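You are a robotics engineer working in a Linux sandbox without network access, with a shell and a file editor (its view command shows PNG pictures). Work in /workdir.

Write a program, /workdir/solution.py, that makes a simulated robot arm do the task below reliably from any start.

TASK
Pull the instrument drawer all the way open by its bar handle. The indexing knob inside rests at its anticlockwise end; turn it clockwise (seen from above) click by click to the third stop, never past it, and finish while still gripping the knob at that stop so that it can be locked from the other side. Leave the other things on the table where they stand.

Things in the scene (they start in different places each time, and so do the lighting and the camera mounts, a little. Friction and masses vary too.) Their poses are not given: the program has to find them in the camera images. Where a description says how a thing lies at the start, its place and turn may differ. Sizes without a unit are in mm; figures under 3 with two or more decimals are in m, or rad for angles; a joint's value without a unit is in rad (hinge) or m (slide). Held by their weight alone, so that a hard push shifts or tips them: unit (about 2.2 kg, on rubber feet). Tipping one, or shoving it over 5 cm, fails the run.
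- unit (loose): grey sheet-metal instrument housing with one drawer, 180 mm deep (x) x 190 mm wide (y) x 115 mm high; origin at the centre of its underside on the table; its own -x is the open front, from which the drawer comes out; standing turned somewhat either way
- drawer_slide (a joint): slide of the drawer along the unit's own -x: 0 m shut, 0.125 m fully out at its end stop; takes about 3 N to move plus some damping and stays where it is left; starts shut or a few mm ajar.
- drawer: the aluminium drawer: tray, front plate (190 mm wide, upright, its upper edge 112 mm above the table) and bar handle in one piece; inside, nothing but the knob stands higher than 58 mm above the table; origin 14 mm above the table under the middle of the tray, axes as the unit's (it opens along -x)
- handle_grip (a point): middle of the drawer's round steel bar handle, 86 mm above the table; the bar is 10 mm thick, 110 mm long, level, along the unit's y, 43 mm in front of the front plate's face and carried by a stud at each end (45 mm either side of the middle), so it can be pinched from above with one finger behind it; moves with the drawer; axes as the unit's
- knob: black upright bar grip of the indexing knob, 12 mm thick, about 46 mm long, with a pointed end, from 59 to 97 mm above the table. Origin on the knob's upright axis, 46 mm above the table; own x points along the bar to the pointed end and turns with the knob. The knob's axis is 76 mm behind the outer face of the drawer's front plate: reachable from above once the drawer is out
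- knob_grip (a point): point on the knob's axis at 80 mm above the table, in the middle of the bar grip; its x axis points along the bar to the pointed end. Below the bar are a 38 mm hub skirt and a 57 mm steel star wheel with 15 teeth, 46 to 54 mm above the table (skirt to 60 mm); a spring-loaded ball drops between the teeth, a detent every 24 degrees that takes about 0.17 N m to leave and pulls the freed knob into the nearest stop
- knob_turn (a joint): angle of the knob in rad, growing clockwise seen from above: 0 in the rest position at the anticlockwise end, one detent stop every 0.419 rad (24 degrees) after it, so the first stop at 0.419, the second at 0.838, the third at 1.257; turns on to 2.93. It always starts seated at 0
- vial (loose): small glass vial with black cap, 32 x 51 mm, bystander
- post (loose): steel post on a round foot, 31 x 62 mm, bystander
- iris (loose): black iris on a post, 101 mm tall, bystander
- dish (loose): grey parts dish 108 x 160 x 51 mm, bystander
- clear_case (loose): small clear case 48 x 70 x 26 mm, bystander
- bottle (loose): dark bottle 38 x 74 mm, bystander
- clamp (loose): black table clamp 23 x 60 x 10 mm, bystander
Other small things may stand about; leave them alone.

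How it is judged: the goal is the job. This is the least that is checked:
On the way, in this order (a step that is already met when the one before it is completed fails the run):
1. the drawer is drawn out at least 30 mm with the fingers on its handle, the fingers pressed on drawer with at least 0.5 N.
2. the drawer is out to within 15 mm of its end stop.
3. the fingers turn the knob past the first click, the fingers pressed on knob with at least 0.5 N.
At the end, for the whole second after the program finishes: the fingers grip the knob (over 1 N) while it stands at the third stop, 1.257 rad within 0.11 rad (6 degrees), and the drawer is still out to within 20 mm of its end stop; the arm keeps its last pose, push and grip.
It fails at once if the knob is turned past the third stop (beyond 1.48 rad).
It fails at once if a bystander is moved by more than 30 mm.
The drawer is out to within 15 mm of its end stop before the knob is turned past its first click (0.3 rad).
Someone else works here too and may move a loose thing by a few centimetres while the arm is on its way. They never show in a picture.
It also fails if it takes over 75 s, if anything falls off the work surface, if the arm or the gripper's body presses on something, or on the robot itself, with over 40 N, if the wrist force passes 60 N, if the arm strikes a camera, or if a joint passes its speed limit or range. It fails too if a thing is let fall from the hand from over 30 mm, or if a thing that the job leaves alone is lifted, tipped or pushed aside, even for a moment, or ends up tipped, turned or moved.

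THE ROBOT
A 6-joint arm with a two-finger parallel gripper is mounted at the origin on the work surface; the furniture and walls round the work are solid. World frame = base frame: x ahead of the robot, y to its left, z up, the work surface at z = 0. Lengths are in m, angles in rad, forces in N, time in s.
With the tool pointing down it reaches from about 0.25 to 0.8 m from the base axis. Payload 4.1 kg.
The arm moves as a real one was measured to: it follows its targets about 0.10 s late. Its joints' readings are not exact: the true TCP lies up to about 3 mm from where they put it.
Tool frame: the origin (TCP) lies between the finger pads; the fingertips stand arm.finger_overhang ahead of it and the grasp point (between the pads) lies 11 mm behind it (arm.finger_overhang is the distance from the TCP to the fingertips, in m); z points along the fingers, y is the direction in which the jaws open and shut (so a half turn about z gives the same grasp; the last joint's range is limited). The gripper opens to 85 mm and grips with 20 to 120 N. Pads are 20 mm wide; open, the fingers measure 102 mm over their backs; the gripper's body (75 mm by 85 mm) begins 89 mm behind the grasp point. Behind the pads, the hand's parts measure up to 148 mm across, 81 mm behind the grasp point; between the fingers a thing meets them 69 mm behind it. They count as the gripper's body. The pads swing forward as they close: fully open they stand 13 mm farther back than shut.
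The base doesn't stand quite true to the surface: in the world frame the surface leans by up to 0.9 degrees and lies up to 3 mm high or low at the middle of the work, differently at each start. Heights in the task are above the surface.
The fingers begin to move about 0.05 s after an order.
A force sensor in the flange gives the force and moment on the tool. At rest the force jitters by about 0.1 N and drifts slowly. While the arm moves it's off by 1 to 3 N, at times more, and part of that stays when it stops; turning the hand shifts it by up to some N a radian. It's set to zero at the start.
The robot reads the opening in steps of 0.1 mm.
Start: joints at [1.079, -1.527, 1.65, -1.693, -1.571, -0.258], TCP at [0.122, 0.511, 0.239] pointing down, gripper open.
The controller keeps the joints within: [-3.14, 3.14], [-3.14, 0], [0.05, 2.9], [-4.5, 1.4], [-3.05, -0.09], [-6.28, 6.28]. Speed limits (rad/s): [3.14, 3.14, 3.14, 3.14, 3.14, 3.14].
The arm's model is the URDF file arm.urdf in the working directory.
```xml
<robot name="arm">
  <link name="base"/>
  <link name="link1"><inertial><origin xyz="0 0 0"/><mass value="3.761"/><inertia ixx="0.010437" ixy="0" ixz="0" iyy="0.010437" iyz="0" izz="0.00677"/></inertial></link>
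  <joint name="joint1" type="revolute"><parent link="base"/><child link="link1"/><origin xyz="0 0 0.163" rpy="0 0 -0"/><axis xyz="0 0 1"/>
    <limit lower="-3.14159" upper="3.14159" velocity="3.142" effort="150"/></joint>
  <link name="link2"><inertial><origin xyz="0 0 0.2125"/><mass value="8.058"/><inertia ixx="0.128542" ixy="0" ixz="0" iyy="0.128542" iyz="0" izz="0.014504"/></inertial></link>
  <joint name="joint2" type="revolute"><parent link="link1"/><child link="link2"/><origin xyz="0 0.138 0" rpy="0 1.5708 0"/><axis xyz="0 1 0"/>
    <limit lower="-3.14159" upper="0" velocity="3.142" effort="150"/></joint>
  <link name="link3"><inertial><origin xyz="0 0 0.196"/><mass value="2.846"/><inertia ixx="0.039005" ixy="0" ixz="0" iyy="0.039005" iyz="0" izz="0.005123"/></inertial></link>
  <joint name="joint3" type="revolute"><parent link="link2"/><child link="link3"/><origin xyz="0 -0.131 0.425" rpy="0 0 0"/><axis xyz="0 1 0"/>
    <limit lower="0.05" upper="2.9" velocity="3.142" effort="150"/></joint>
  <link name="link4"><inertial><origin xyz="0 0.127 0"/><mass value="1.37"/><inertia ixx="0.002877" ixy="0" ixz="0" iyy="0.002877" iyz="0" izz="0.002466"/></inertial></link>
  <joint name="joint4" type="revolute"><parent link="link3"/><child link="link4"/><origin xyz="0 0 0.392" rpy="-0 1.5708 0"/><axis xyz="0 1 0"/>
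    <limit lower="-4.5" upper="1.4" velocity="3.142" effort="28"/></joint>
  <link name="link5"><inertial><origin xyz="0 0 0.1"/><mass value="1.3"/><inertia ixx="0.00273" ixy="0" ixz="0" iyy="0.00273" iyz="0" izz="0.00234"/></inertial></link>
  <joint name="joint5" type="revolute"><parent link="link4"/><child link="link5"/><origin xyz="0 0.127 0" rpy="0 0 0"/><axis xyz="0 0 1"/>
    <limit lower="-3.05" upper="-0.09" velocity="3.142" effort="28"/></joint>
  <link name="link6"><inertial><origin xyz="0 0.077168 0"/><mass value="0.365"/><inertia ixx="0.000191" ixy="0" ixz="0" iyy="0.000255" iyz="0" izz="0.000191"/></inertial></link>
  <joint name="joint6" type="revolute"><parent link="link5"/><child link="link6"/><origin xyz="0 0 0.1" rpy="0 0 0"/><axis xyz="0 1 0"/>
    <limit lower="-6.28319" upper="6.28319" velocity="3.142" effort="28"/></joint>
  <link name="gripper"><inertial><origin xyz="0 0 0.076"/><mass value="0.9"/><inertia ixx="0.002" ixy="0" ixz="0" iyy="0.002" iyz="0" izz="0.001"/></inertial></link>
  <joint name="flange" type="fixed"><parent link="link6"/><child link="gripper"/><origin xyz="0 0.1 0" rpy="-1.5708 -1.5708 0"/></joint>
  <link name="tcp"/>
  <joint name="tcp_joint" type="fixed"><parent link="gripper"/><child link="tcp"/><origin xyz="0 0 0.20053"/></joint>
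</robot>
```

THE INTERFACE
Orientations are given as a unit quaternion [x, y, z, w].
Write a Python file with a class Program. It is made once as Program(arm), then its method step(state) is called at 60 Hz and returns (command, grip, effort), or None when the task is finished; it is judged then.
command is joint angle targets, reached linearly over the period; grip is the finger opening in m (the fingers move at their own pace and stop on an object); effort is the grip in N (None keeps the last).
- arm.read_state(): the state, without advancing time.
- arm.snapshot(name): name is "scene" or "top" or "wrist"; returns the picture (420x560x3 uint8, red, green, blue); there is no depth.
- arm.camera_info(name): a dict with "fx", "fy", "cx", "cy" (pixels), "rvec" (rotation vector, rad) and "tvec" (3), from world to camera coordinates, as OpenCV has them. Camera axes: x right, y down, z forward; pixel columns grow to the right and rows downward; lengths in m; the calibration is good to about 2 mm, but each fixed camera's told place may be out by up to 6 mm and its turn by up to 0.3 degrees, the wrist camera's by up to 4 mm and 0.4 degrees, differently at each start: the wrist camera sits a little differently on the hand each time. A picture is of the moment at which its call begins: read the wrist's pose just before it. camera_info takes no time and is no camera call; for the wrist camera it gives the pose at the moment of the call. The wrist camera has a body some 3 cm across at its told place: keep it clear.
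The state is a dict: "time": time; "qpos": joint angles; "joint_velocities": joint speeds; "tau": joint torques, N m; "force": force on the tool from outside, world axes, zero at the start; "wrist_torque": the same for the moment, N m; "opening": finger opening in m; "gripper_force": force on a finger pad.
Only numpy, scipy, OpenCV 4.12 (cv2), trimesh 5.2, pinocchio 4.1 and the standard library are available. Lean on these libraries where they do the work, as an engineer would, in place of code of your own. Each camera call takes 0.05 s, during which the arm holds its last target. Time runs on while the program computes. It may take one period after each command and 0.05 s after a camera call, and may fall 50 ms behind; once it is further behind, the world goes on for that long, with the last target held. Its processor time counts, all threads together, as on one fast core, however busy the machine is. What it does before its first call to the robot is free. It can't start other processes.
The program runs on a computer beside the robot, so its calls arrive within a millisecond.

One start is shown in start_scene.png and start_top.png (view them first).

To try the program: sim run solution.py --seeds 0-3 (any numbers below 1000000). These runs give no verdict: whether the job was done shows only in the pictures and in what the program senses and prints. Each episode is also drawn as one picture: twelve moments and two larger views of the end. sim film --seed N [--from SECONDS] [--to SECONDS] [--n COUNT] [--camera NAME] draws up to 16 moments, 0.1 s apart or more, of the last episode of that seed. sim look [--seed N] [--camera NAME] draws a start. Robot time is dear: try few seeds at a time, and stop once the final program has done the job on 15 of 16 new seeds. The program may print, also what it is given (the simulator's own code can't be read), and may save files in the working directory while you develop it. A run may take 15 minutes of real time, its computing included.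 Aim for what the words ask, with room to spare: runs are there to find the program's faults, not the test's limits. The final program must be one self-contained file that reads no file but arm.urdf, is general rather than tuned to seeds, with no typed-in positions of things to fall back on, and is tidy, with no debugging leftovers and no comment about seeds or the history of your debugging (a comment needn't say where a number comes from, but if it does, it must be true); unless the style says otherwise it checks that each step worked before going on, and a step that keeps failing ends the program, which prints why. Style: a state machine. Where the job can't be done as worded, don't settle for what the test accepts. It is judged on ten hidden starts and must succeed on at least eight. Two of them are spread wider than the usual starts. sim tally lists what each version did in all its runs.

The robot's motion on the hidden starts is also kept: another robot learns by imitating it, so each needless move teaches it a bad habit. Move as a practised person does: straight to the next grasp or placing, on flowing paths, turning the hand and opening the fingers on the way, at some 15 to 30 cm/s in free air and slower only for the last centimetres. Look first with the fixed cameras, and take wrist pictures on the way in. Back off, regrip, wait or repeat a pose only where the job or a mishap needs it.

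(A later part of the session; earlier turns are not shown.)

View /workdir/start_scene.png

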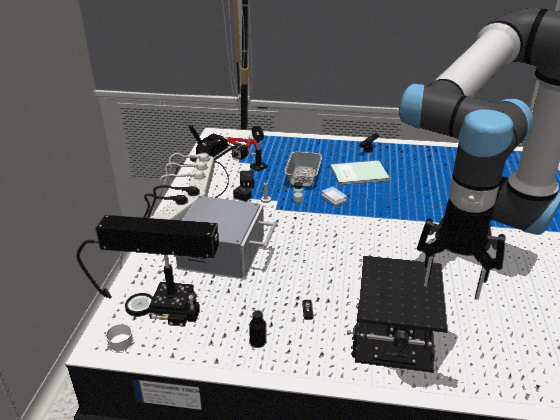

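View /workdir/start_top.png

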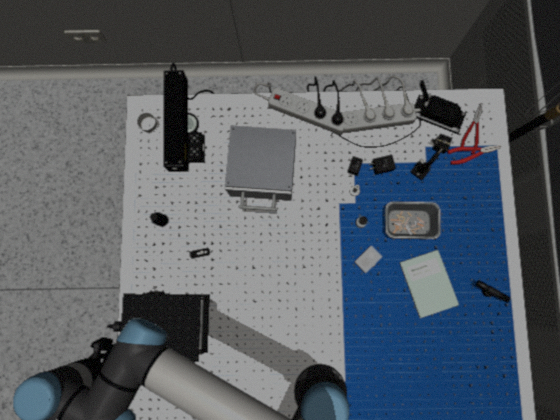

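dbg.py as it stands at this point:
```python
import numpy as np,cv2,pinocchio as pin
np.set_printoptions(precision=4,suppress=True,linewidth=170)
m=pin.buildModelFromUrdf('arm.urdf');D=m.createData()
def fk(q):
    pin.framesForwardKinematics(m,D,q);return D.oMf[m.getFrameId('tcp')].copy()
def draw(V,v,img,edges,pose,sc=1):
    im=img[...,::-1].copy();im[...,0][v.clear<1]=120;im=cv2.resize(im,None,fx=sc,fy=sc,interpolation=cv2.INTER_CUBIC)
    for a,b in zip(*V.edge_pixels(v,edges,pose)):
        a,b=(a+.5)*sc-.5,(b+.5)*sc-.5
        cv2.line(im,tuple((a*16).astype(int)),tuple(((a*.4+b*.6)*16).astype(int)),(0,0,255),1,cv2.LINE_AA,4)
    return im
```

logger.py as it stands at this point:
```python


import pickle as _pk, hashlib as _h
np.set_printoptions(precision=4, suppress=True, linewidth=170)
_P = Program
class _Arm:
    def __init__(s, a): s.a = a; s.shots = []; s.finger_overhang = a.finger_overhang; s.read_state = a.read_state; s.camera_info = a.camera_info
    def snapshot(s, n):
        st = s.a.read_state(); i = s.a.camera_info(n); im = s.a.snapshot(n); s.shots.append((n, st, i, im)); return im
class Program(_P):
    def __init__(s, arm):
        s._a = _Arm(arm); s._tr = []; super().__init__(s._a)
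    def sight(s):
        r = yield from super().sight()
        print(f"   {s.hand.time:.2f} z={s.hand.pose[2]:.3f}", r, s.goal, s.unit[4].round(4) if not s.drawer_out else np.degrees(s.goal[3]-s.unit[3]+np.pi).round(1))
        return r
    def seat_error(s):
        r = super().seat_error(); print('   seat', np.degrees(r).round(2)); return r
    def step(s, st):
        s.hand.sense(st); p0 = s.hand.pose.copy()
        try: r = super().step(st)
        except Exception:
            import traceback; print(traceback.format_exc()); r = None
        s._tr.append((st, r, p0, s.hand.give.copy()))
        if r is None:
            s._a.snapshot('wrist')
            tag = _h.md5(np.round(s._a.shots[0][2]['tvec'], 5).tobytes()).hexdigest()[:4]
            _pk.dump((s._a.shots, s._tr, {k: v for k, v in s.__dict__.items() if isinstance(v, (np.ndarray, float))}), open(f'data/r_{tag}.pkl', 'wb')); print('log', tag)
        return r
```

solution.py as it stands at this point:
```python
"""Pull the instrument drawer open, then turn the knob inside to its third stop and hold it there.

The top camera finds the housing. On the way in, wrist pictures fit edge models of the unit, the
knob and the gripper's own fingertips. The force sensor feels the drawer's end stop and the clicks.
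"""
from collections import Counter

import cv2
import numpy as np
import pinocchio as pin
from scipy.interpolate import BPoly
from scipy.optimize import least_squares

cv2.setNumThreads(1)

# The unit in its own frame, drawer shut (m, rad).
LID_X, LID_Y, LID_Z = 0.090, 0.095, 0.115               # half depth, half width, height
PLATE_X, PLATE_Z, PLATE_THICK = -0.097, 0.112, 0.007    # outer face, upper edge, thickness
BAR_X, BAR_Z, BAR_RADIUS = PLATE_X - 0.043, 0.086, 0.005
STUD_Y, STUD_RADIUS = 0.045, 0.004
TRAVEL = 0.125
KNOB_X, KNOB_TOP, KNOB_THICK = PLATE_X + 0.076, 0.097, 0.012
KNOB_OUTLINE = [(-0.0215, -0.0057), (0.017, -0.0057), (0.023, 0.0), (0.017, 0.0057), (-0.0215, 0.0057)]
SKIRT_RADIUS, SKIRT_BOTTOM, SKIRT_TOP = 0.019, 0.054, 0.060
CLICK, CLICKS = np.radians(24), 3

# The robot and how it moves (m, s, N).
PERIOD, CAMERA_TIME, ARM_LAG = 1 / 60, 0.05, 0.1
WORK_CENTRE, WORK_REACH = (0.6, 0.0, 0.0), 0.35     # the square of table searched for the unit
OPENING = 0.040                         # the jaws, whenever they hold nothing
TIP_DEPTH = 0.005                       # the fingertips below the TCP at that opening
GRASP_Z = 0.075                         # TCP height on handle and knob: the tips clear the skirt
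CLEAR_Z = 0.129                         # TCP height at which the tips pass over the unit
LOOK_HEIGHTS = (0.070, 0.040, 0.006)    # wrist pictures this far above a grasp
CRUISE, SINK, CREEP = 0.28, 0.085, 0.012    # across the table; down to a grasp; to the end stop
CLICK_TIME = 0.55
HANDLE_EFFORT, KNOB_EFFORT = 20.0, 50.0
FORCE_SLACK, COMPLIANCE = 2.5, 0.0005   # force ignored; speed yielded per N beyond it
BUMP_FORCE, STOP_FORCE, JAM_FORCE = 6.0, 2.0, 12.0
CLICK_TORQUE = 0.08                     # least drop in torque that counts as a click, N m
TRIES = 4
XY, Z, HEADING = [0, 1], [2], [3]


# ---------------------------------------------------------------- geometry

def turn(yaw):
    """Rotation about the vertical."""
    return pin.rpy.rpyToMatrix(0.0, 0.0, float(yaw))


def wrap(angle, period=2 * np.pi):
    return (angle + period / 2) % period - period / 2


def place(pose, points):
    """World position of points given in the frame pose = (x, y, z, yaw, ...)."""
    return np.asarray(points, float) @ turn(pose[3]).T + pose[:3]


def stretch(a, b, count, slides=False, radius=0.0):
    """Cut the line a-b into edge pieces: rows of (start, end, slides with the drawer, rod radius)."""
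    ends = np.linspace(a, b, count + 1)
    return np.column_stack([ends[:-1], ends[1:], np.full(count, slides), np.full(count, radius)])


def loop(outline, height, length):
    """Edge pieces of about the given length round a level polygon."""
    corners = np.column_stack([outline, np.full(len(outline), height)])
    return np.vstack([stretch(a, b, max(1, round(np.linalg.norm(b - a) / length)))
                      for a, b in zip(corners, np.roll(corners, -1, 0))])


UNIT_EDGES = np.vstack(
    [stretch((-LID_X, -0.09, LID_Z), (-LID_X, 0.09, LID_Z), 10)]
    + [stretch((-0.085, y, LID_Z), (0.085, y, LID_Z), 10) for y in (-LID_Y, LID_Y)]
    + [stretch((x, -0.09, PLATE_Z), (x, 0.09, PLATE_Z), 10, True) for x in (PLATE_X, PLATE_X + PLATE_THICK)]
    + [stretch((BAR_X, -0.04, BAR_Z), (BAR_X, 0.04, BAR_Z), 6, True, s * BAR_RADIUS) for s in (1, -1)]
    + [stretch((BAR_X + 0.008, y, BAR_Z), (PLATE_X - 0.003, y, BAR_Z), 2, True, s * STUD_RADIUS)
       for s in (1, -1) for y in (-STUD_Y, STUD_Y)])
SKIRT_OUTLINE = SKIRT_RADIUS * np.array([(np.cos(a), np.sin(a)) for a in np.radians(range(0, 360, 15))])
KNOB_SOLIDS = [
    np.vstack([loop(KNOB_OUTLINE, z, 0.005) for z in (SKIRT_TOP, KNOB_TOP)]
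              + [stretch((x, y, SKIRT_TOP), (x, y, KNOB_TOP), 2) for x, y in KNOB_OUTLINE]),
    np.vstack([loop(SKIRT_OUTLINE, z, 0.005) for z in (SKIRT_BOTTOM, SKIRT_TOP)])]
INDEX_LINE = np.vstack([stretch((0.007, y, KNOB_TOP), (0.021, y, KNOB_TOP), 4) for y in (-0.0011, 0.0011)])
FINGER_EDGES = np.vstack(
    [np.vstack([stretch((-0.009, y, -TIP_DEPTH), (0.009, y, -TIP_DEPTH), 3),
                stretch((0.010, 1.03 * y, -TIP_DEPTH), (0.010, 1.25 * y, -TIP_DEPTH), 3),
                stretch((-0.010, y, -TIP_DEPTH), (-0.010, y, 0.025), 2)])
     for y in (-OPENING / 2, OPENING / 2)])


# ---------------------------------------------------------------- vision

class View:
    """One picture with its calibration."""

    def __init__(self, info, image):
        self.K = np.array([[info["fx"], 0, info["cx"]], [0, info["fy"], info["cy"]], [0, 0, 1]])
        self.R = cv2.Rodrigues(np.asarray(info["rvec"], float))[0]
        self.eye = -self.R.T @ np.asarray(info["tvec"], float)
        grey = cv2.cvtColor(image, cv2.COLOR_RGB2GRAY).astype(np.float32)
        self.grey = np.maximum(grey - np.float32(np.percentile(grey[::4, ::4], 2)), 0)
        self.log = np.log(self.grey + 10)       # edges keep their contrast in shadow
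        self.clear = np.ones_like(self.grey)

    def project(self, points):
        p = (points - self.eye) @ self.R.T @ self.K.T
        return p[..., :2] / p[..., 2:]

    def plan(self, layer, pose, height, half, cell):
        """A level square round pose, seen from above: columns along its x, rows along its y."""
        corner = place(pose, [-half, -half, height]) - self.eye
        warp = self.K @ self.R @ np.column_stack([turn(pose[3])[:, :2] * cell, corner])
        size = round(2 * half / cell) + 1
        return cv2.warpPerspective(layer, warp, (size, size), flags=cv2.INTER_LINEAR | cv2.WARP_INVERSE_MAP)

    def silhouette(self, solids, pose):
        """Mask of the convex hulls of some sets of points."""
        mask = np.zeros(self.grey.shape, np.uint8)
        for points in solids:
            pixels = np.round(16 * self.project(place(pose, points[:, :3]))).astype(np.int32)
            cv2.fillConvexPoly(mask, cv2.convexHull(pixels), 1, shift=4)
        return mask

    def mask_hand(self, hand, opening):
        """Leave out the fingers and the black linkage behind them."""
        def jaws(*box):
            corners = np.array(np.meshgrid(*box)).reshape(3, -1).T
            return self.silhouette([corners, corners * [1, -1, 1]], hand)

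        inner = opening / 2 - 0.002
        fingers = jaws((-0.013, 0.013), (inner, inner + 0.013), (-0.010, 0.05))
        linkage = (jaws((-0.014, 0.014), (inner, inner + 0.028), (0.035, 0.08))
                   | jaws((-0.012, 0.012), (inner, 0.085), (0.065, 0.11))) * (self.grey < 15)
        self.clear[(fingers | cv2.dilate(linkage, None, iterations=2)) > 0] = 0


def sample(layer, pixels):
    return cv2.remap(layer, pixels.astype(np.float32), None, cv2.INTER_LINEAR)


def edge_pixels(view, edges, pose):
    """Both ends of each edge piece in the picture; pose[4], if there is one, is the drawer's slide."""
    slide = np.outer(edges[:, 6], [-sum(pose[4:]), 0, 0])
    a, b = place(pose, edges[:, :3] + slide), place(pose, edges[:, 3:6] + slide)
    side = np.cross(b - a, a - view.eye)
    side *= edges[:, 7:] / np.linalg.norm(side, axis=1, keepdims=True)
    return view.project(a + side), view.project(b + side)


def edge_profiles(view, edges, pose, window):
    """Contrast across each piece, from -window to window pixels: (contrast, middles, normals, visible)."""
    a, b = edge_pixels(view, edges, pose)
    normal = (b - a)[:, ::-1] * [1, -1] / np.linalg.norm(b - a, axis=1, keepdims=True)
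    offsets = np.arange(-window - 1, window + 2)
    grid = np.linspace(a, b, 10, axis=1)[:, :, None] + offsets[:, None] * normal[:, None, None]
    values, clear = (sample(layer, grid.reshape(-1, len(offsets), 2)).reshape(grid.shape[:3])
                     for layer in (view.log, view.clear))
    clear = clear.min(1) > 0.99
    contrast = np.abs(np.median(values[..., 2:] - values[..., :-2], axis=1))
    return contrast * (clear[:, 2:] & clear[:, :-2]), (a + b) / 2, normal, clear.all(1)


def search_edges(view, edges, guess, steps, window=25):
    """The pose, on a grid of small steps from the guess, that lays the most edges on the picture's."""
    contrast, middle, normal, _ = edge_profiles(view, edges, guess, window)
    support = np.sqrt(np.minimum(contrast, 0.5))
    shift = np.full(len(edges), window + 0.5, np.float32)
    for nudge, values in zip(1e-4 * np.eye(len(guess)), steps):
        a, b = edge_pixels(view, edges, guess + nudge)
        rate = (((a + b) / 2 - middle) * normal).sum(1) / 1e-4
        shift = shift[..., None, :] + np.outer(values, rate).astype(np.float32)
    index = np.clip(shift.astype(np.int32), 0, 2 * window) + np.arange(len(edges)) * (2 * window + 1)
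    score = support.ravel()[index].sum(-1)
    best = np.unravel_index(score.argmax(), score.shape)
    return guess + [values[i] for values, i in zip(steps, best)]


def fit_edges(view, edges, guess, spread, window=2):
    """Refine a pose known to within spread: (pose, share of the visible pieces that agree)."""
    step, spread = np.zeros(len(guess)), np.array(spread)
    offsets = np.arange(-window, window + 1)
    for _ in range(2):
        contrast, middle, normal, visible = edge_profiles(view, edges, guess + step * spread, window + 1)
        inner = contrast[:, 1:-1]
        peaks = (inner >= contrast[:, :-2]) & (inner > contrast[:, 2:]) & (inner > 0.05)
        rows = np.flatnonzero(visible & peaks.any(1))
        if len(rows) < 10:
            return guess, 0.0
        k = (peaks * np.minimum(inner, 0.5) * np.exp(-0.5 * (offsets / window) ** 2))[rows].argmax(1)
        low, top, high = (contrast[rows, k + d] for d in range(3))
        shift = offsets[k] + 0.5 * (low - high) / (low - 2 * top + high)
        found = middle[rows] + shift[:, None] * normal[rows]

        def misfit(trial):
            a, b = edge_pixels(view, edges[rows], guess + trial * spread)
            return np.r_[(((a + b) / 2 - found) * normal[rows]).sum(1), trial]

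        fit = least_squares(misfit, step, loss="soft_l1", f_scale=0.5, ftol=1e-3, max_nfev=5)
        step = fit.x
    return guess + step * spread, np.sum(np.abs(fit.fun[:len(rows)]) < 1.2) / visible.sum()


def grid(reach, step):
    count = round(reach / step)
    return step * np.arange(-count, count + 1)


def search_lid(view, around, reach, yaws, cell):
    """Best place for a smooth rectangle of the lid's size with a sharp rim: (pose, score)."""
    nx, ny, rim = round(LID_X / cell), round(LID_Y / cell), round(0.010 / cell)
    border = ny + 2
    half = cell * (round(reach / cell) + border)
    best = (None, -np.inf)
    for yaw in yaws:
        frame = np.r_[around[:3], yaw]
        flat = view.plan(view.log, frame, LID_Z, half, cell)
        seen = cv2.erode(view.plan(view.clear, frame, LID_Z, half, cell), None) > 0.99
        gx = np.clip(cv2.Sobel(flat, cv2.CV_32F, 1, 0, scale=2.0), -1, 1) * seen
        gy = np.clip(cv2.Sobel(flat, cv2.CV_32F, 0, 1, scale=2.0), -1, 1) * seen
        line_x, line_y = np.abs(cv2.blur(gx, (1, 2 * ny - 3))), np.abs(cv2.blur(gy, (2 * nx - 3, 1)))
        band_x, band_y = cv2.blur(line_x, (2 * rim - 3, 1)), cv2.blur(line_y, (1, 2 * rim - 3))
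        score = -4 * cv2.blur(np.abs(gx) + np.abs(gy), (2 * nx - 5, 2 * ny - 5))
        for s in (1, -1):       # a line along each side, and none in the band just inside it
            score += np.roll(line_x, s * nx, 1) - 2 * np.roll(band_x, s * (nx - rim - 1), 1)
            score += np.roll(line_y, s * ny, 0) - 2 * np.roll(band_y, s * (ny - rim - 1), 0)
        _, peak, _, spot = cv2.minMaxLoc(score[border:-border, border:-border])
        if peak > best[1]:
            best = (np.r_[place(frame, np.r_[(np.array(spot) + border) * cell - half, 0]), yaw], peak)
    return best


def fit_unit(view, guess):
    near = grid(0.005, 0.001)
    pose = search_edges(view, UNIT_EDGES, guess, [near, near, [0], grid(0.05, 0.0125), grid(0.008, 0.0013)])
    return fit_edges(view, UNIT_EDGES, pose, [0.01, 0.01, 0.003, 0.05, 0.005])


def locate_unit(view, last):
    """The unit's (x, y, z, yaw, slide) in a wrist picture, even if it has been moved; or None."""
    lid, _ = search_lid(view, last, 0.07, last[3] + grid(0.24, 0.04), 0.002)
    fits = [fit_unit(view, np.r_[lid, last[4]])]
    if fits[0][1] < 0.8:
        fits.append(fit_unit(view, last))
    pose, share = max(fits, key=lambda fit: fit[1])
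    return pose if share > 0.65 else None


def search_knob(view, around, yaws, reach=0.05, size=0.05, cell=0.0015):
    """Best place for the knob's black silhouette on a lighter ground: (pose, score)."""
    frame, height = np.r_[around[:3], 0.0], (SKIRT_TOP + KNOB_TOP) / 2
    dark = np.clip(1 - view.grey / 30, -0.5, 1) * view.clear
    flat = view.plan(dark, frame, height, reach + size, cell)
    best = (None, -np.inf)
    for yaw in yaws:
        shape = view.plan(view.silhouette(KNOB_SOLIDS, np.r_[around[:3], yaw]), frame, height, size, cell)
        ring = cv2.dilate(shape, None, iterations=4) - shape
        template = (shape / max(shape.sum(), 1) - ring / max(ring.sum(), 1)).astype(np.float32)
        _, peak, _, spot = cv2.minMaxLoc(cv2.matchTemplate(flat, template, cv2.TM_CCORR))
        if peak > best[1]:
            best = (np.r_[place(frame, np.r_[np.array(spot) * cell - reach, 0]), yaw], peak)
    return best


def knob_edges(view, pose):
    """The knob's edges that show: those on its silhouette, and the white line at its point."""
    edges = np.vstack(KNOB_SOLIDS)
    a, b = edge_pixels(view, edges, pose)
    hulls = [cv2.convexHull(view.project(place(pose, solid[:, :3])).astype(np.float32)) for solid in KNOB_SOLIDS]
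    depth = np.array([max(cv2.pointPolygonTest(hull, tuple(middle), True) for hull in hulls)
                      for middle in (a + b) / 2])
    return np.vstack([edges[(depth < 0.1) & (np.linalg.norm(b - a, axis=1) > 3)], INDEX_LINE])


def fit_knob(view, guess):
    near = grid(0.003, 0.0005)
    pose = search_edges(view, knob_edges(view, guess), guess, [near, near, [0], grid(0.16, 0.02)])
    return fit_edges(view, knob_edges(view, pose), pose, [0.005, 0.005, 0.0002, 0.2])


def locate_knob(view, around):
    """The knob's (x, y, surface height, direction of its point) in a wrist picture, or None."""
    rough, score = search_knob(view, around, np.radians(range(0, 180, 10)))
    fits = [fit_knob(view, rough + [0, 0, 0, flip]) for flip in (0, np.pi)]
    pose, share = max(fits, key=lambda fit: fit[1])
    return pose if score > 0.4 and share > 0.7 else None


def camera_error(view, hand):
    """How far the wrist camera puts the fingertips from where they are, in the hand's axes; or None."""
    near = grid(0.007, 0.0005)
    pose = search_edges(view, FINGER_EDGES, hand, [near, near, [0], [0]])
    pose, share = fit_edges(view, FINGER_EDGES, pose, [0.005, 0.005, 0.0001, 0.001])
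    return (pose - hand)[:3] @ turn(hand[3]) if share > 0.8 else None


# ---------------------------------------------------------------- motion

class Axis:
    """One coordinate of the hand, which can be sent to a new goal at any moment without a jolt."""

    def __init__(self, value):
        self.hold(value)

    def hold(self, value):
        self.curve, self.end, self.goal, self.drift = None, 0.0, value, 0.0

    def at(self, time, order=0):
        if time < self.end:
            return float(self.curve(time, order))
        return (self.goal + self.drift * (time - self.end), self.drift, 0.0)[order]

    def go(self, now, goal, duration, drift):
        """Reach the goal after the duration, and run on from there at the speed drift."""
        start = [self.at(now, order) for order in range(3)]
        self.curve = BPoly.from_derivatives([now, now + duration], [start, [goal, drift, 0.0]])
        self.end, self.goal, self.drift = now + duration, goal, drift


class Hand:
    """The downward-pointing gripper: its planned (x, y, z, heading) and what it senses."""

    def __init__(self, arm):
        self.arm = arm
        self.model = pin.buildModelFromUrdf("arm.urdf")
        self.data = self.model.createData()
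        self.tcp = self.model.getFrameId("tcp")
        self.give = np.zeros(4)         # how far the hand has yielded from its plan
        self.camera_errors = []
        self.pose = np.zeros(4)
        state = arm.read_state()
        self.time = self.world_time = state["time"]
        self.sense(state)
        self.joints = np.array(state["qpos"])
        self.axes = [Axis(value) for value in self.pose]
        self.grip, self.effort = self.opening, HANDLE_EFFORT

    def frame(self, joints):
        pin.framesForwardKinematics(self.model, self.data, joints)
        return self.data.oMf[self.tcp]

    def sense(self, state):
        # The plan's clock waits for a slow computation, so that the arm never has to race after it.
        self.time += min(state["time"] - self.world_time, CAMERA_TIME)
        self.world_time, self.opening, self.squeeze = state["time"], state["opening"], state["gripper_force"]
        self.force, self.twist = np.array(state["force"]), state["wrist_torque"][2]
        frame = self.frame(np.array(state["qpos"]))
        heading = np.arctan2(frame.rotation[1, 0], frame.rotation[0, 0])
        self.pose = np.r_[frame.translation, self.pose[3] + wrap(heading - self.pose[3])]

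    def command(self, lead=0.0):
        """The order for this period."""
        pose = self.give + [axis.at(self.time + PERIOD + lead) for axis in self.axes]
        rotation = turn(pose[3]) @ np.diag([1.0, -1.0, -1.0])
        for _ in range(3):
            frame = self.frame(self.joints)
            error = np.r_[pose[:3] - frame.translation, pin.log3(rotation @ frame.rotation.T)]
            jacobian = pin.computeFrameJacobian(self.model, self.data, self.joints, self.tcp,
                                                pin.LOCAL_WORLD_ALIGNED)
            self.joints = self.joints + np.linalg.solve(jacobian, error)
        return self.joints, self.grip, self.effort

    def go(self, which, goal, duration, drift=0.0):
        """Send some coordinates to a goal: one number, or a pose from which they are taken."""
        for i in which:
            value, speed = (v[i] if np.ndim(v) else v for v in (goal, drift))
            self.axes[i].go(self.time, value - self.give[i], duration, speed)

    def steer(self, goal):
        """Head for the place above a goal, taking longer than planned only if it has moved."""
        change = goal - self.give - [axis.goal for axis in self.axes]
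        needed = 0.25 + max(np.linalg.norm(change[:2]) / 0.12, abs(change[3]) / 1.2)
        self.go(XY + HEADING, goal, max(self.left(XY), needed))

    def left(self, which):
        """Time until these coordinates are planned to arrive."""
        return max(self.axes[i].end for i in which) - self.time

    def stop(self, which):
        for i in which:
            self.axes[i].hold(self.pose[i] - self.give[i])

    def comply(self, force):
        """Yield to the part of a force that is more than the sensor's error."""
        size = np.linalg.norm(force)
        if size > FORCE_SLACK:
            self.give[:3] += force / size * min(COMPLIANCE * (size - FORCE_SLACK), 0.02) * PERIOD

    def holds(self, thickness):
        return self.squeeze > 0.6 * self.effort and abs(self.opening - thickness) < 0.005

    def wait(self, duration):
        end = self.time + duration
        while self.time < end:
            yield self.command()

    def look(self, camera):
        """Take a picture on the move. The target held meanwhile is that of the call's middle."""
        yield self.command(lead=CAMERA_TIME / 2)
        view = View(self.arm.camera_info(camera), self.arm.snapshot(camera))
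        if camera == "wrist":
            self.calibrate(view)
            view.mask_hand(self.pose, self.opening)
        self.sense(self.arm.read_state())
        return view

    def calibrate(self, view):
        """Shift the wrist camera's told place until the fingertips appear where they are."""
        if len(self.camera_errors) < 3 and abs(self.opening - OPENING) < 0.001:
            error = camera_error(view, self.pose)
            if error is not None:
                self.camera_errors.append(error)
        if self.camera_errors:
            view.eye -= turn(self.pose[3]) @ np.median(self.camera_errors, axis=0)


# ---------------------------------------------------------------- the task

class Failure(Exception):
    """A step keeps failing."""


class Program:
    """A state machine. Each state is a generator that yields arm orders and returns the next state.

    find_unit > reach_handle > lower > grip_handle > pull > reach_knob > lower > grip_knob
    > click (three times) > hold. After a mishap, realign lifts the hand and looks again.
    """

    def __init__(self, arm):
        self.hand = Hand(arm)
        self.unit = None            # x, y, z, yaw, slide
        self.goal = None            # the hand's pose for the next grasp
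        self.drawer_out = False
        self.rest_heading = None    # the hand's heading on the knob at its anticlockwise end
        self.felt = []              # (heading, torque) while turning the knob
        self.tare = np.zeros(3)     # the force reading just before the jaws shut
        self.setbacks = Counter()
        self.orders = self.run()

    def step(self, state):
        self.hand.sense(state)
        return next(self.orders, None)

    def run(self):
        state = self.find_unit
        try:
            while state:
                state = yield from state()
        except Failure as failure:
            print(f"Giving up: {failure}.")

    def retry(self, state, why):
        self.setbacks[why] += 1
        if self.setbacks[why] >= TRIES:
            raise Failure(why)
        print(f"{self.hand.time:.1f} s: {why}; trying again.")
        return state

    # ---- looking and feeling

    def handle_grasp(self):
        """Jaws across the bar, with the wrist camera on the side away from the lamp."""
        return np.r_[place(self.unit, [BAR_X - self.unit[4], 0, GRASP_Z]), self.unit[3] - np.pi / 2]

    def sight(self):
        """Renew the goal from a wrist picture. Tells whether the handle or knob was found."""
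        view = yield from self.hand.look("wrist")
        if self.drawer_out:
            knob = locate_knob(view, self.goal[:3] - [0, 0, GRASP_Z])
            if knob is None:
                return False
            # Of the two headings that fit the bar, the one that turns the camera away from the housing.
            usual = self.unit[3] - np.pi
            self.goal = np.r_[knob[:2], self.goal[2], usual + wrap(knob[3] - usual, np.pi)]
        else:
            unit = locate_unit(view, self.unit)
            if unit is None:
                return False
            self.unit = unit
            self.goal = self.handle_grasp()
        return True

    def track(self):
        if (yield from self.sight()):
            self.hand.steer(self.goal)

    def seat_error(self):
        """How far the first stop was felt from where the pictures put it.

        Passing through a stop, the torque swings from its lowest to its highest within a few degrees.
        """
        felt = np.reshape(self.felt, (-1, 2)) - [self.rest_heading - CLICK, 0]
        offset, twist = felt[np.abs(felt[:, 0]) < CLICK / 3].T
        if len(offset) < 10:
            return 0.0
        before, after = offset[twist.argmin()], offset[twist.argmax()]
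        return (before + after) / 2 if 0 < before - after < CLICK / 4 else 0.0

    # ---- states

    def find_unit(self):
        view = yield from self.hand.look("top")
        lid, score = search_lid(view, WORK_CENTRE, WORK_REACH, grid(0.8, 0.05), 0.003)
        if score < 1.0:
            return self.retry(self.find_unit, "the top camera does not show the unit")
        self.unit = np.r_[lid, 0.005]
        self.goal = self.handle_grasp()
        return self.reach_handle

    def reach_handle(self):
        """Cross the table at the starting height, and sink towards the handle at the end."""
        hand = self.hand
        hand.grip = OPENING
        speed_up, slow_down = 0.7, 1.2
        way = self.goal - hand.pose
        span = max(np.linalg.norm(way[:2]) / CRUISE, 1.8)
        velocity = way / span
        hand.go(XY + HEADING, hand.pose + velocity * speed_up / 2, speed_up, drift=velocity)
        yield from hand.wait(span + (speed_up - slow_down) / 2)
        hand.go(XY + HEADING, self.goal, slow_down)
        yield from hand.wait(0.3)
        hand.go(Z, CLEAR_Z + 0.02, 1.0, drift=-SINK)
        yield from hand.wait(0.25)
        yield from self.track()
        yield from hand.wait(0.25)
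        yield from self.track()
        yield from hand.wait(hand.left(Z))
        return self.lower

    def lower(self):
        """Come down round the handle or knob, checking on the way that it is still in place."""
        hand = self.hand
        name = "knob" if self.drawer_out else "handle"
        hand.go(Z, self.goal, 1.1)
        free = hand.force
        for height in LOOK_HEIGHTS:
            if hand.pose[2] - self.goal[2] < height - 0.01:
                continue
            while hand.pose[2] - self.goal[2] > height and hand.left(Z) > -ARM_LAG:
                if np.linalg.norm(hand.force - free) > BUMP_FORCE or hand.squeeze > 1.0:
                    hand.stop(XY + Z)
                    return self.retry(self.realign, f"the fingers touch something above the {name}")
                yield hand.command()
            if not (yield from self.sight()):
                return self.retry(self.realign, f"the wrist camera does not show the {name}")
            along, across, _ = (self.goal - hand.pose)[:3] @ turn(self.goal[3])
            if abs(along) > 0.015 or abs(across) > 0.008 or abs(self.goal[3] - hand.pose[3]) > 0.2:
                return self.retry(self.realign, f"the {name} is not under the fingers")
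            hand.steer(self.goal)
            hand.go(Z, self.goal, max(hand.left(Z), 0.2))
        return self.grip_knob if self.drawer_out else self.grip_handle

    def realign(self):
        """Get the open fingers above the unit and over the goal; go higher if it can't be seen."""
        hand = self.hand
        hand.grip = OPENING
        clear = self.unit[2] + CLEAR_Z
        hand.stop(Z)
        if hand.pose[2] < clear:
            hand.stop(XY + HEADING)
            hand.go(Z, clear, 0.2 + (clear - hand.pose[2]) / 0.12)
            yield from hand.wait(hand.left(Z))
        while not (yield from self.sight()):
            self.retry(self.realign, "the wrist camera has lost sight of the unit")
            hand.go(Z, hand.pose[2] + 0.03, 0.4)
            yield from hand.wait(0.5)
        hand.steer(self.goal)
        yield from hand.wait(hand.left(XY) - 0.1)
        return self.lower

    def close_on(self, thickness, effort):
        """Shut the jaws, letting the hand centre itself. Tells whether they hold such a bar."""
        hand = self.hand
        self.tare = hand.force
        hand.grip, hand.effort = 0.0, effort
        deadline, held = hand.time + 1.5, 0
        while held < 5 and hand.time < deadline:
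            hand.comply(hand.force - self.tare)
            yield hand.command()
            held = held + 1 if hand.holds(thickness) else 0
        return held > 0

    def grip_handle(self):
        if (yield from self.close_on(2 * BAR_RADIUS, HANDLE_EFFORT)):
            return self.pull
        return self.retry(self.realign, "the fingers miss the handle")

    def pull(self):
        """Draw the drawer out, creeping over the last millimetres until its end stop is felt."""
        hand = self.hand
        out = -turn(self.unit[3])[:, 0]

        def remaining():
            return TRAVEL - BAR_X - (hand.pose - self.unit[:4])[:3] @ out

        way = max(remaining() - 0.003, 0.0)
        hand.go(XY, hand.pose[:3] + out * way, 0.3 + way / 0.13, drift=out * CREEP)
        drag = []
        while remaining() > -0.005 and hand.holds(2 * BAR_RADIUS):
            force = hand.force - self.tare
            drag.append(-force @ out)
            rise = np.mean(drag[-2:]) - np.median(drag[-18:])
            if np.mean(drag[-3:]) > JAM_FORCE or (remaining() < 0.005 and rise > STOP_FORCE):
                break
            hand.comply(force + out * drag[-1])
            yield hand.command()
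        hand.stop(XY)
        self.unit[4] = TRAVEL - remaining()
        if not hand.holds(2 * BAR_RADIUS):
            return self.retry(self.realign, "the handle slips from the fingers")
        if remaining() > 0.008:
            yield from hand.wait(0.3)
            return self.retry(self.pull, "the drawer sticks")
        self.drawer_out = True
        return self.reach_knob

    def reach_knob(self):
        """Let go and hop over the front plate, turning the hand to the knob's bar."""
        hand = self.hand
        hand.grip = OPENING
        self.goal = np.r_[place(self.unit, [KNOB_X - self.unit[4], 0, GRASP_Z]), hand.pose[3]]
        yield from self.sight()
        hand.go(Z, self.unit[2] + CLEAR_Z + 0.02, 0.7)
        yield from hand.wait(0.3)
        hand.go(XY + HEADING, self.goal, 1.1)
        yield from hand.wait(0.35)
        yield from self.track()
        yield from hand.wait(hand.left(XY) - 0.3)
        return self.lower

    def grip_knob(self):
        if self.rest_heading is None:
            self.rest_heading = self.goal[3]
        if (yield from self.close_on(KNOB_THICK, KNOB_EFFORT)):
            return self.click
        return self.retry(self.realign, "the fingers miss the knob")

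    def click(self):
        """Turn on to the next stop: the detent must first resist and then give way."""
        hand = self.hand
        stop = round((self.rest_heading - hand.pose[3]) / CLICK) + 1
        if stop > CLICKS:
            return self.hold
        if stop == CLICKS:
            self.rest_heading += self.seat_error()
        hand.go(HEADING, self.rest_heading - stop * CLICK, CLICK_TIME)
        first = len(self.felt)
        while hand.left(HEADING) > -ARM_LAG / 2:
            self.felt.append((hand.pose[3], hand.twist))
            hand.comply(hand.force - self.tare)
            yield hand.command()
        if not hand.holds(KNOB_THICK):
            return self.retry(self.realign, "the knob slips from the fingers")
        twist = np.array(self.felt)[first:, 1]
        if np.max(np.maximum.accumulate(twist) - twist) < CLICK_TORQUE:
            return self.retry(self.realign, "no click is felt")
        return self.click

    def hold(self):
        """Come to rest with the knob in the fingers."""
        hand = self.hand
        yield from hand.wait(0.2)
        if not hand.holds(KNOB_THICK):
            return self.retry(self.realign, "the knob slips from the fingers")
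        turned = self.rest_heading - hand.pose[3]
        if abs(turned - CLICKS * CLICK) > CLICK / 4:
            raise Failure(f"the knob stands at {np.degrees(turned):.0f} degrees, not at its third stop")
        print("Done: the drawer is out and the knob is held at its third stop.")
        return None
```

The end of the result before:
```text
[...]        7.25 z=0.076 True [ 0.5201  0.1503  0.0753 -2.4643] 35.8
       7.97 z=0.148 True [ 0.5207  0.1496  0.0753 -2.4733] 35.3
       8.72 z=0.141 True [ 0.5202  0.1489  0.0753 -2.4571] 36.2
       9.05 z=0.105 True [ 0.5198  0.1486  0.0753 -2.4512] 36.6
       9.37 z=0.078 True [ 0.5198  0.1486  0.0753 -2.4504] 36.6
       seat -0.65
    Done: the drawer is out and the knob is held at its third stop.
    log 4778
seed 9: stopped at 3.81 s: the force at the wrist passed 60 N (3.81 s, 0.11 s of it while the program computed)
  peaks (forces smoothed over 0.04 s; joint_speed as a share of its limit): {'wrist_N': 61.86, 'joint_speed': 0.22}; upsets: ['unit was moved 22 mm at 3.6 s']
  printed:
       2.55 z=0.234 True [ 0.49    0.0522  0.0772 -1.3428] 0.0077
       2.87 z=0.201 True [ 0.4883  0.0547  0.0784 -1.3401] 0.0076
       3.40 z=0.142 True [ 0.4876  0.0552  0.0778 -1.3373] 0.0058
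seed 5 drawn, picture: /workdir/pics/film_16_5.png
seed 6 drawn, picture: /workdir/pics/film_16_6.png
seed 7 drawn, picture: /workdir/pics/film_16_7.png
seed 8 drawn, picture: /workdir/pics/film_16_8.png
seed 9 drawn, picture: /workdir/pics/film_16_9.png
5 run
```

```bash
cd /workdir; sim film --seed 9 --from 3.2 --to 3.9 --n 8 --camera wrist; sim film --seed 8 --from 3.2 --to 3.9 --n 8 --camera wrist; python3 - <<'E'
import pickle
from dbg import *
S,tr,va=pickle.load(open('data/r_4778.pkl','rb'))
for st,r,p,g in tr:
    if 3.0<st['time']<4.1: print(round(st['time'],3),fk(st['qpos']).translation[2].round(4),fk(r[0]).translation[2].round(4),st['force'].round(1))
E
```

```text
picture: /workdir/pics/part_0_9.png
picture: /workdir/pics/part_1_8.png
3.008 0.1692 0.1578 [ 4.   7.8 -0.2]
3.025 0.1673 0.1563 [ 3.4  8.  -0.1]
3.042 0.1655 0.1548 [3.5 7.9 0.3]
3.058 0.1637 0.1533 [3.2 8.  0.3]
3.075 0.162 0.1518 [3.5 7.6 0.3]
3.092 0.1603 0.1504 [4.2 7.4 0.1]
3.108 0.1587 0.149 [4.1 7.5 0.2]
3.125 0.1572 0.1476 [ 4.  8. -0.]
3.142 0.1556 0.1462 [3.8 8.8 0.3]
3.158 0.1541 0.1447 [ 4.3  9.1 -0. ]
3.175 0.1527 0.1433 [4.  8.8 0.2]
3.192 0.1512 0.1419 [ 3.7  8.9 -0. ]
3.208 0.1497 0.1404 [4.5 8.9 0.7]
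3.225 0.1483 0.139 [ 4.4  8.  -0. ]
3.242 0.1469 0.1375 [ 4.6  8.4 -0.3]
3.258 0.1454 0.136 [ 4.3  8.3 -0.3]
3.275 0.144 0.1322 [ 4.4  8.4 -0.1]
3.292 0.1425 0.1283 [ 4.   8.5 -0.3]
3.358 0.1363 0.1267 [ 4.5  8.3 -1.6]
3.375 0.135 0.1251 [ 3.4  8.3 -0.3]
3.392 0.1337 0.1235 [4.2 7.9 1.3]
3.408 0.1323 0.1219 [4.4 8.  1. ]
3.425 0.1308 0.1203 [3.9 8.3 0.8]
3.442 0.1292 0.1187 [4.  8.9 0.3]
3.458 0.1276 0.1171 [3.9 8.8 0.1]
3.475 0.126 0.1154 [3.7 8.  0.2]
3.492 0.1243 0.1138 [4.2 8.2 0.3]
3.508 0.1227 0.1122 [4.1 8.3 0. ]
3.525 0.1211 0.1106 [ 4.2  8.8 -0.3]
3.542 0.1194 0.1089 [ 4.   8.4 -0.7]
3.558 0.1178 0.1074 [4.1 8.5 0.1]
3.575 0.1162 0.1058 [3.8 8.2 0.2]
3.592 0.1146 0.1019 [4.3 8.1 0.4]
3.608 0.1129 0.1078 [3.8 8.5 0.2]
3.675 0.1062 0.1079 [ 4.8  8.7 -1.2]
3.692 0.1052 0.1082 [ 4.9  8.7 -3.3]
3.708 0.1047 0.1087 [ 4.4  8.2 -3.4]
3.725 0.1048 0.1094 [ 4.   8.4 -1. ]
3.742 0.1053 0.1103 [ 4.6  8.3 -0.5]
3.758 0.106 0.1115 [ 4.5  8.4 -0.3]
3.775 0.1068 0.1129 [4.4 8.1 0.2]
3.792 0.1075 0.1144 [ 4.8  8.5 -0.1]
3.808 0.1084 0.1161 [ 4.6  8.3 -0.8]
3.825 0.1093 0.1179 [ 4.7  8.3 -1.1]
3.842 0.1103 0.1197 [ 4.7  8.  -1. ]
3.858 0.1115 0.1214 [ 5.   7.7 -1. ]
3.875 0.1128 0.1231 [ 4.6  7.6 -1.4]
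3.892 0.1142 0.1246 [ 4.3  8.4 -0.7]
3.908 0.1157 0.126 [ 4.7  8.4 -0.9]
3.925 0.1173 0.1271 [ 4.8  8.5 -1.1]
3.942 0.1189 0.1281 [ 4.7  8.2 -0.8]
3.958 0.1205 0.1288 [ 4.5  8.9 -0.1]
3.975 0.122 0.1292 [ 4.1  9.  -0.4]
3.992 0.1235 0.1295 [4.3 8.3 0.5]
4.008 0.1248 0.1296 [3.9 8.3 0.5]
4.025 0.1259 0.1296 [3.9 8.5 0.5]
4.042 0.1269 0.1296 [3.8 8.9 0.4]
4.058 0.1277 0.1296 [ 3.5  8.6 -0. ]
```

View /workdir/pics/part_0_9.png

View /workdir/pics/part_1_8.png

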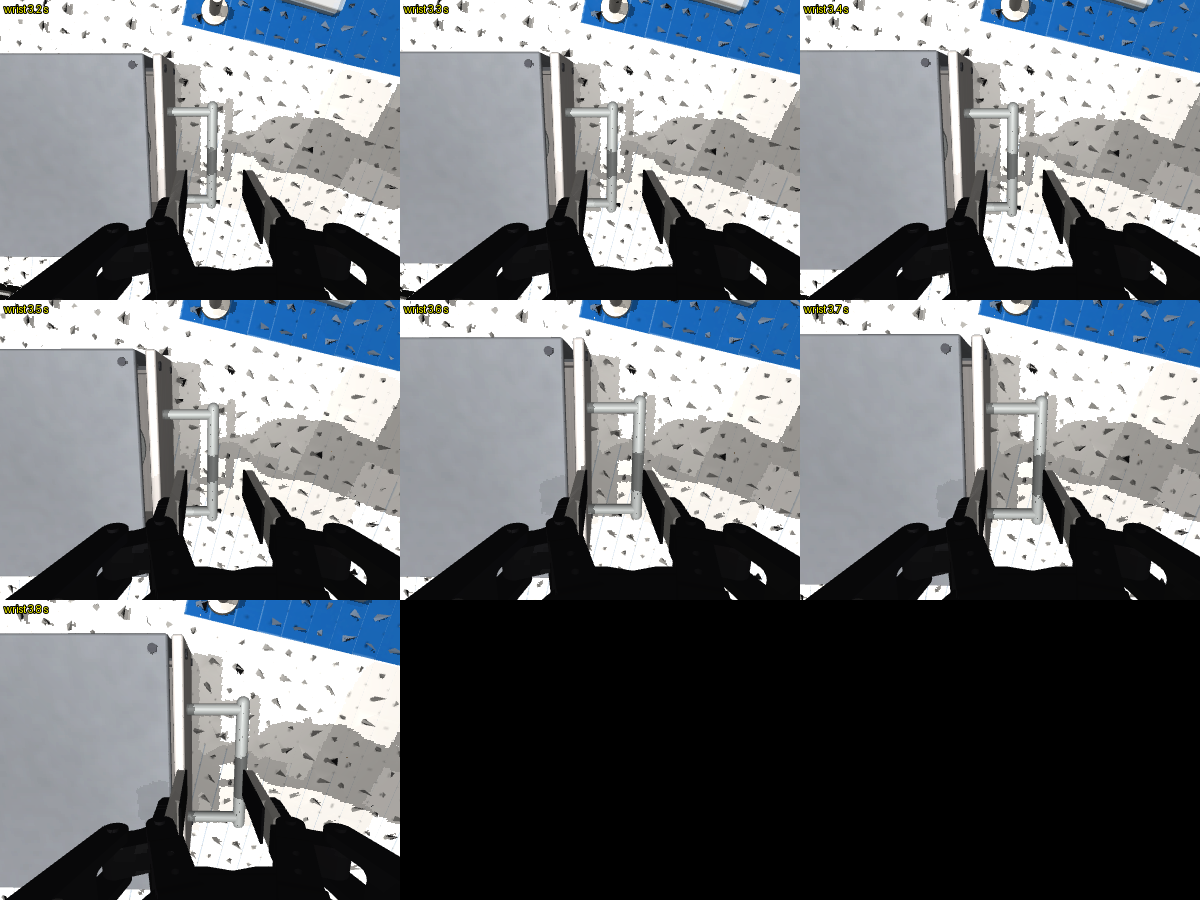

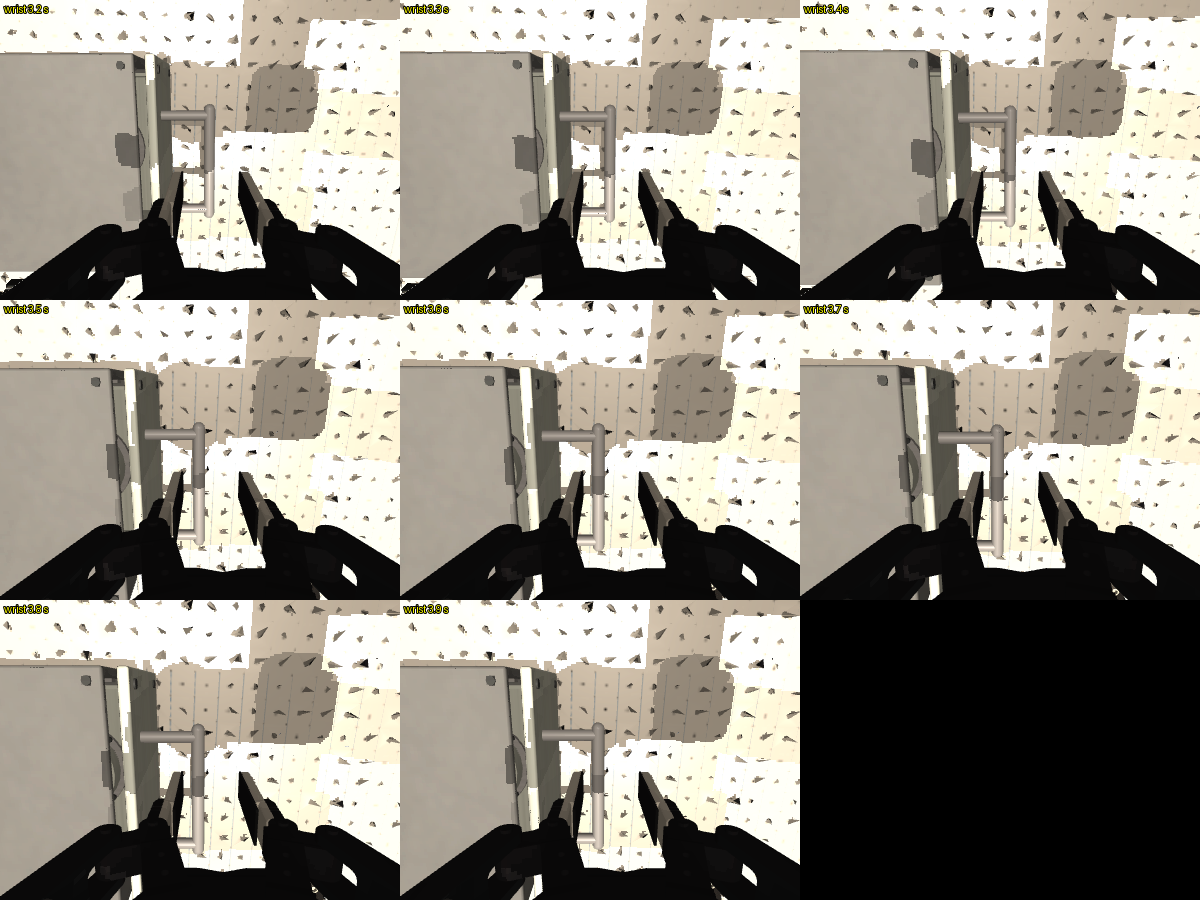

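```bash
cd /workdir; python3 - <<'E'
s=open('solution.py').read()
def rep(a,b):
    global s
    assert s.count(a)==1,a
    s=s.replace(a,b)
def cut(a,b,new):
    global s
    i=s.index(a);j=s.index(b,i);s=s[:i]+new+s[j:]
cut("CLEAR_Z = 0.129","CLICK_TIME =",'''LIFT_Z = 0.112                          # TCP height at which the tips clear handle and knob
HOP_Z = 0.143                           # TCP height over the front plate
SINK_Z = 0.134                          # TCP height at which the slow descent begins
STANDOFF = 0.015                        # extra room to the front plate until the tips are at its edge
BRAKE_ROOM = 0.008                      # enough to take a picture and stop, while sinking
CRUISE, SINK, CREEP = 0.28, 0.055, 0.012    # across the table; down to a grasp; to the end stop
''')
rep('''    def comply(self, force):''','''    def recoil(self):
        """Stop, with a small step up that brakes a descent and takes the load off the fingertips."""
        self.stop(XY + HEADING)
        self.axes[2].hold(self.pose[2] + 0.003 - self.give[2])

    def comply(self, force):''')
cut("    def track(self):","    def seat_error",'''    def standoff(self):
        """The goal, drawn back a little from the front plate."""
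        return self.goal - np.r_[turn(self.unit[3])[:, 0] * STANDOFF, 0]

''')
cut("        way = self.goal - hand.pose\n","    def close_on",'''        way = self.standoff() - hand.pose
        span = max(np.linalg.norm(way[:2]) / CRUISE, 1.8)
        velocity = way / span
        hand.go(XY + HEADING, hand.pose + velocity * speed_up / 2, speed_up, drift=velocity)
        yield from hand.wait(span + (speed_up - slow_down) / 2)
        hand.go(XY + HEADING, self.standoff(), slow_down)
        yield from hand.wait(0.3)
        hand.go(Z, SINK_Z, 1.0, drift=-SINK)
        for _ in range(2):
            yield from hand.wait(0.27)
            if (yield from self.sight()):
                hand.steer(self.standoff())
        yield from hand.wait(hand.left(Z))
        return self.lower

    def lower(self):
        """Come down round the handle or knob, which someone may still move.

        A picture is taken just before each height at which a fingertip could land on something.
        That height is then passed with an eye on the force, which a camera call would interrupt.
        """
        hand = self.hand
        name, top = ("knob", KNOB_TOP) if self.drawer_out else ("handle", BAR_Z + BAR_RADIUS)
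        hand.go(Z, self.goal, 0.2 + (hand.pose[2] - self.goal[2]) / SINK)
        free = hand.force
        for height in (LID_Z + TIP_DEPTH + BRAKE_ROOM, top + TIP_DEPTH + BRAKE_ROOM, GRASP_Z + 0.004):
            if hand.pose[2] < self.unit[2] + height - BRAKE_ROOM / 2:
                continue
            while hand.pose[2] > self.unit[2] + height and hand.left(Z) > -ARM_LAG:
                if np.linalg.norm(hand.force - free) > BUMP_FORCE or hand.squeeze > 1.0:
                    return self.retry(self.realign, f"the fingers touch something by the {name}")
                yield hand.command()
            before = self.goal
            if not (yield from self.sight()):
                return self.retry(self.realign, f"the wrist camera does not show the {name}")
            shift = self.goal - before
            along, across, _ = np.abs(shift[:3] @ turn(self.goal[3]))
            if along > 0.015 or across > 0.007 or abs(shift[3]) > 0.2 or hand.left(XY) > 0.25:
                return self.retry(self.realign, f"the {name} is not where it was")
            hand.steer(self.goal)
            hand.go(Z, self.goal, max(hand.left(Z), 0.2))
        return self.grip_knob if self.drawer_out else self.grip_handle

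    def realign(self):
        """Get the open fingers clear and over the goal; go higher if it can't be seen."""
        hand = self.hand
        if hand.grip < OPENING:
            hand.grip = OPENING
            yield from hand.wait(0.25)
        hand.recoil()
        lift = self.unit[2] + LIFT_Z - hand.pose[2]
        if lift > 0.003:
            hand.go(Z, hand.pose[2] + lift, 0.2 + lift / 0.12)
            yield from hand.wait(hand.left(Z))
        while not (yield from self.sight()):
            self.retry(self.realign, "the wrist camera has lost sight of the unit")
            hand.go(Z, hand.pose[2] + 0.04, 0.5)
            yield from hand.wait(0.6)
        hand.steer(self.goal)
        yield from hand.wait(hand.left(XY) - 0.1)
        return self.lower

''')
cut("        hand.go(Z, self.unit[2] + CLEAR_Z + 0.02, 0.7)","    def grip_knob",'''        hand.go(Z, self.unit[2] + HOP_Z, 0.65)
        yield from hand.wait(0.3)
        hand.go(XY + HEADING, self.goal, 1.1)
        yield from hand.wait(0.3)
        if (yield from self.sight()):
            hand.steer(self.goal)
        yield from hand.wait(hand.left(XY) - 0.5)
        hand.go(Z, self.unit[2] + SINK_Z, 0.3, drift=-SINK)
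        yield from hand.wait(0.3)
        return self.lower

''')
open('solution.py','w').write(s)
s=open('logger.py').read()
s=s.replace('{s.hand.time:.2f}','{s.hand.world_time:.2f}')
open('logger.py','w').write(s)
E
sed -i 's/print(f"{self.hand.time:.1f} s/print(f"{self.hand.world_time:.1f} s/' solution.py
cat solution.py logger.py > dev.py; sim run dev.py --seeds 8-11
```

```text
seed 8: ran (13.4 s, 0.25 s of it while the program computed)
  peaks (forces smoothed over 0.04 s; joint_speed as a share of its limit): {'wrist_N': 6.87, 'joint_speed': 0.51}; upsets: ['unit was moved 16 mm at 3.6 s']
  printed:
       2.44 z=0.229 True [ 0.5101  0.1353  0.0741 -1.5262] 0.0091
       2.82 z=0.176 True [ 0.5092  0.1354  0.075  -1.5226] 0.0088
       3.40 z=0.124 True [ 0.5087  0.136   0.0758 -1.5207] 0.0086
       3.80 z=0.099 True [ 0.5178  0.1489  0.0758 -1.5202] 0.0097
    3.8 s: the handle is not where it was; trying again.
       4.18 z=0.112 True [ 0.5177  0.1489  0.0761 -1.5213] 0.0084
       4.93 z=0.100 True [ 0.5177  0.1489  0.0753 -1.5186] 0.0073
       5.32 z=0.077 True [ 0.5177  0.149   0.0752 -1.5182] 0.0073
       7.25 z=0.076 True [ 0.5202  0.1502  0.0752 -2.4601] 36.0
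       7.92 z=0.142 True [ 0.5204  0.1495  0.0752 -2.4723] 35.3
       8.72 z=0.124 True [ 0.52    0.1488  0.0752 -2.4563] 36.3
       9.02 z=0.106 True [ 0.5198  0.1486  0.0752 -2.4506] 36.6
       9.62 z=0.077 True [ 0.5198  0.1487  0.0752 -2.4502] 36.6
       seat -0.38
    Done: the drawer is out and the knob is held at its third stop.
    log 4778
seed 9: ran (12.13 s, 0.08 s of it while the program computed)
  peaks (forces smoothed over 0.04 s; joint_speed as a share of its limit): {'wrist_N': 7.62, 'joint_speed': 0.57}; upsets: ['unit was moved 22 mm at 3.6 s']
  printed:
       2.62 z=0.229 True [ 0.4897  0.0523  0.0765 -1.342 ] 0.0076
       2.97 z=0.176 True [ 0.4878  0.0548  0.0776 -1.3386] 0.0073
       3.50 z=0.126 True [ 0.4874  0.0553  0.0771 -1.3365] 0.007
    3.8 s: the fingers touch something by the handle; trying again.
       4.15 z=0.114 True [ 0.471   0.045   0.0774 -1.337 ] 0.0049
       4.88 z=0.101 True [ 0.4707  0.045   0.0772 -1.3368] 0.0034
       5.25 z=0.079 True [ 0.4706  0.0451  0.077  -1.3364] 0.0033
       7.25 z=0.077 True [ 0.4677  0.0446  0.077  -2.2754] 36.2
       7.92 z=0.143 True [ 0.4688  0.0438  0.077  -2.282 ] 35.8
       8.72 z=0.126 False [ 0.4688  0.0438  0.077  -2.282 ] 35.8
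    8.7 s: the wrist camera does not show the knob; trying again.
       8.78 z=0.125 False [ 0.4688  0.0438  0.077  -2.282 ] 35.8
    8.8 s: the wrist camera has lost sight of the unit; trying again.
       9.45 z=0.165 False [ 0.4688  0.0438  0.077  -2.282 ] 35.8
    9.4 s: the wrist camera has lost sight of the unit; trying again.
       10.12 z=0.205 False [ 0.4688  0.0438  0.077  -2.282 ] 35.8
    10.1 s: the wrist camera has lost sight of the unit; trying again.
       10.78 z=0.245 False [ 0.4688  0.0438  0.077  -2.282 ] 35.8
    Giving up: the wrist camera has lost sight of the unit.
    log e8a0
seed 10: ran (12.46 s, 0.21 s of it while the program computed)
  peaks (forces smoothed over 0.04 s; joint_speed as a share of its limit): {'wrist_N': 7.89, 'joint_speed': 0.55}
  printed:
       2.46 z=0.228 True [ 0.4633  0.0748  0.0759 -1.4485] 0.0068
       2.84 z=0.176 True [ 0.4627  0.0747  0.0743 -1.4472] 0.0066
       3.44 z=0.123 True [ 0.4617  0.0744  0.0748 -1.4432] 0.0052
       3.83 z=0.099 True [ 0.4617  0.0743  0.0745 -1.4432] 0.0052
       4.34 z=0.077 True [ 0.4613  0.075   0.0756 -1.4476] 0.0061
       6.39 z=0.076 True [ 0.4611  0.0764  0.0756 -2.4218] 34.2
       7.06 z=0.142 True [ 0.4618  0.0758  0.0756 -2.3985] 35.5
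       7.86 z=0.124 True [ 0.4625  0.0739  0.0756 -2.3871] 36.2
       8.16 z=0.106 True [ 0.4622  0.0738  0.0756 -2.3847] 36.3
       8.76 z=0.078 True [ 0.4619  0.074   0.0756 -2.3948] 35.7
       seat 0.09
    Done: the drawer is out and the knob is held at its third stop.
    log 59bc
seed 11: ran (12.42 s, 0.22 s of it while the program computed)
  peaks (forces smoothed over 0.04 s; joint_speed as a share of its limit): {'wrist_N': 7.85, 'joint_speed': 0.42}
  printed:
       2.33 z=0.228 True [ 0.4149  0.1171  0.0744 -1.9694] -0.0005
       2.68 z=0.176 True [ 0.4159  0.1185  0.0708 -1.9578] -0.0005
       3.37 z=0.119 True [ 0.4153  0.1189  0.0708 -1.9535] -0.0004
       3.75 z=0.095 True [ 0.4159  0.1185  0.0703 -1.9539] -0.0001
       4.27 z=0.073 True [ 0.4156  0.1194  0.0705 -1.9556] 0.0002
       6.32 z=0.070 True [ 0.4116  0.1219  0.0705 -2.8941] 36.2
       6.98 z=0.137 False [ 0.4116  0.1219  0.0705 -2.8941] 36.2
       7.78 z=0.119 True [ 0.4112  0.1198  0.0705 -2.8736] 37.4
       8.08 z=0.101 True [ 0.4108  0.1196  0.0705 -2.8713] 37.5
       8.68 z=0.073 True [ 0.4108  0.1199  0.0705 -2.8881] 36.6
       seat -0.28
    Done: the drawer is out and the knob is held at its third stop.
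    log 7585
seed 8 drawn, picture: /workdir/pics/film_20_8.png
seed 9 drawn, picture: /workdir/pics/film_20_9.png
seed 10 drawn, picture: /workdir/pics/film_20_10.png
seed 11 drawn, picture: /workdir/pics/film_20_11.png
4 run
```

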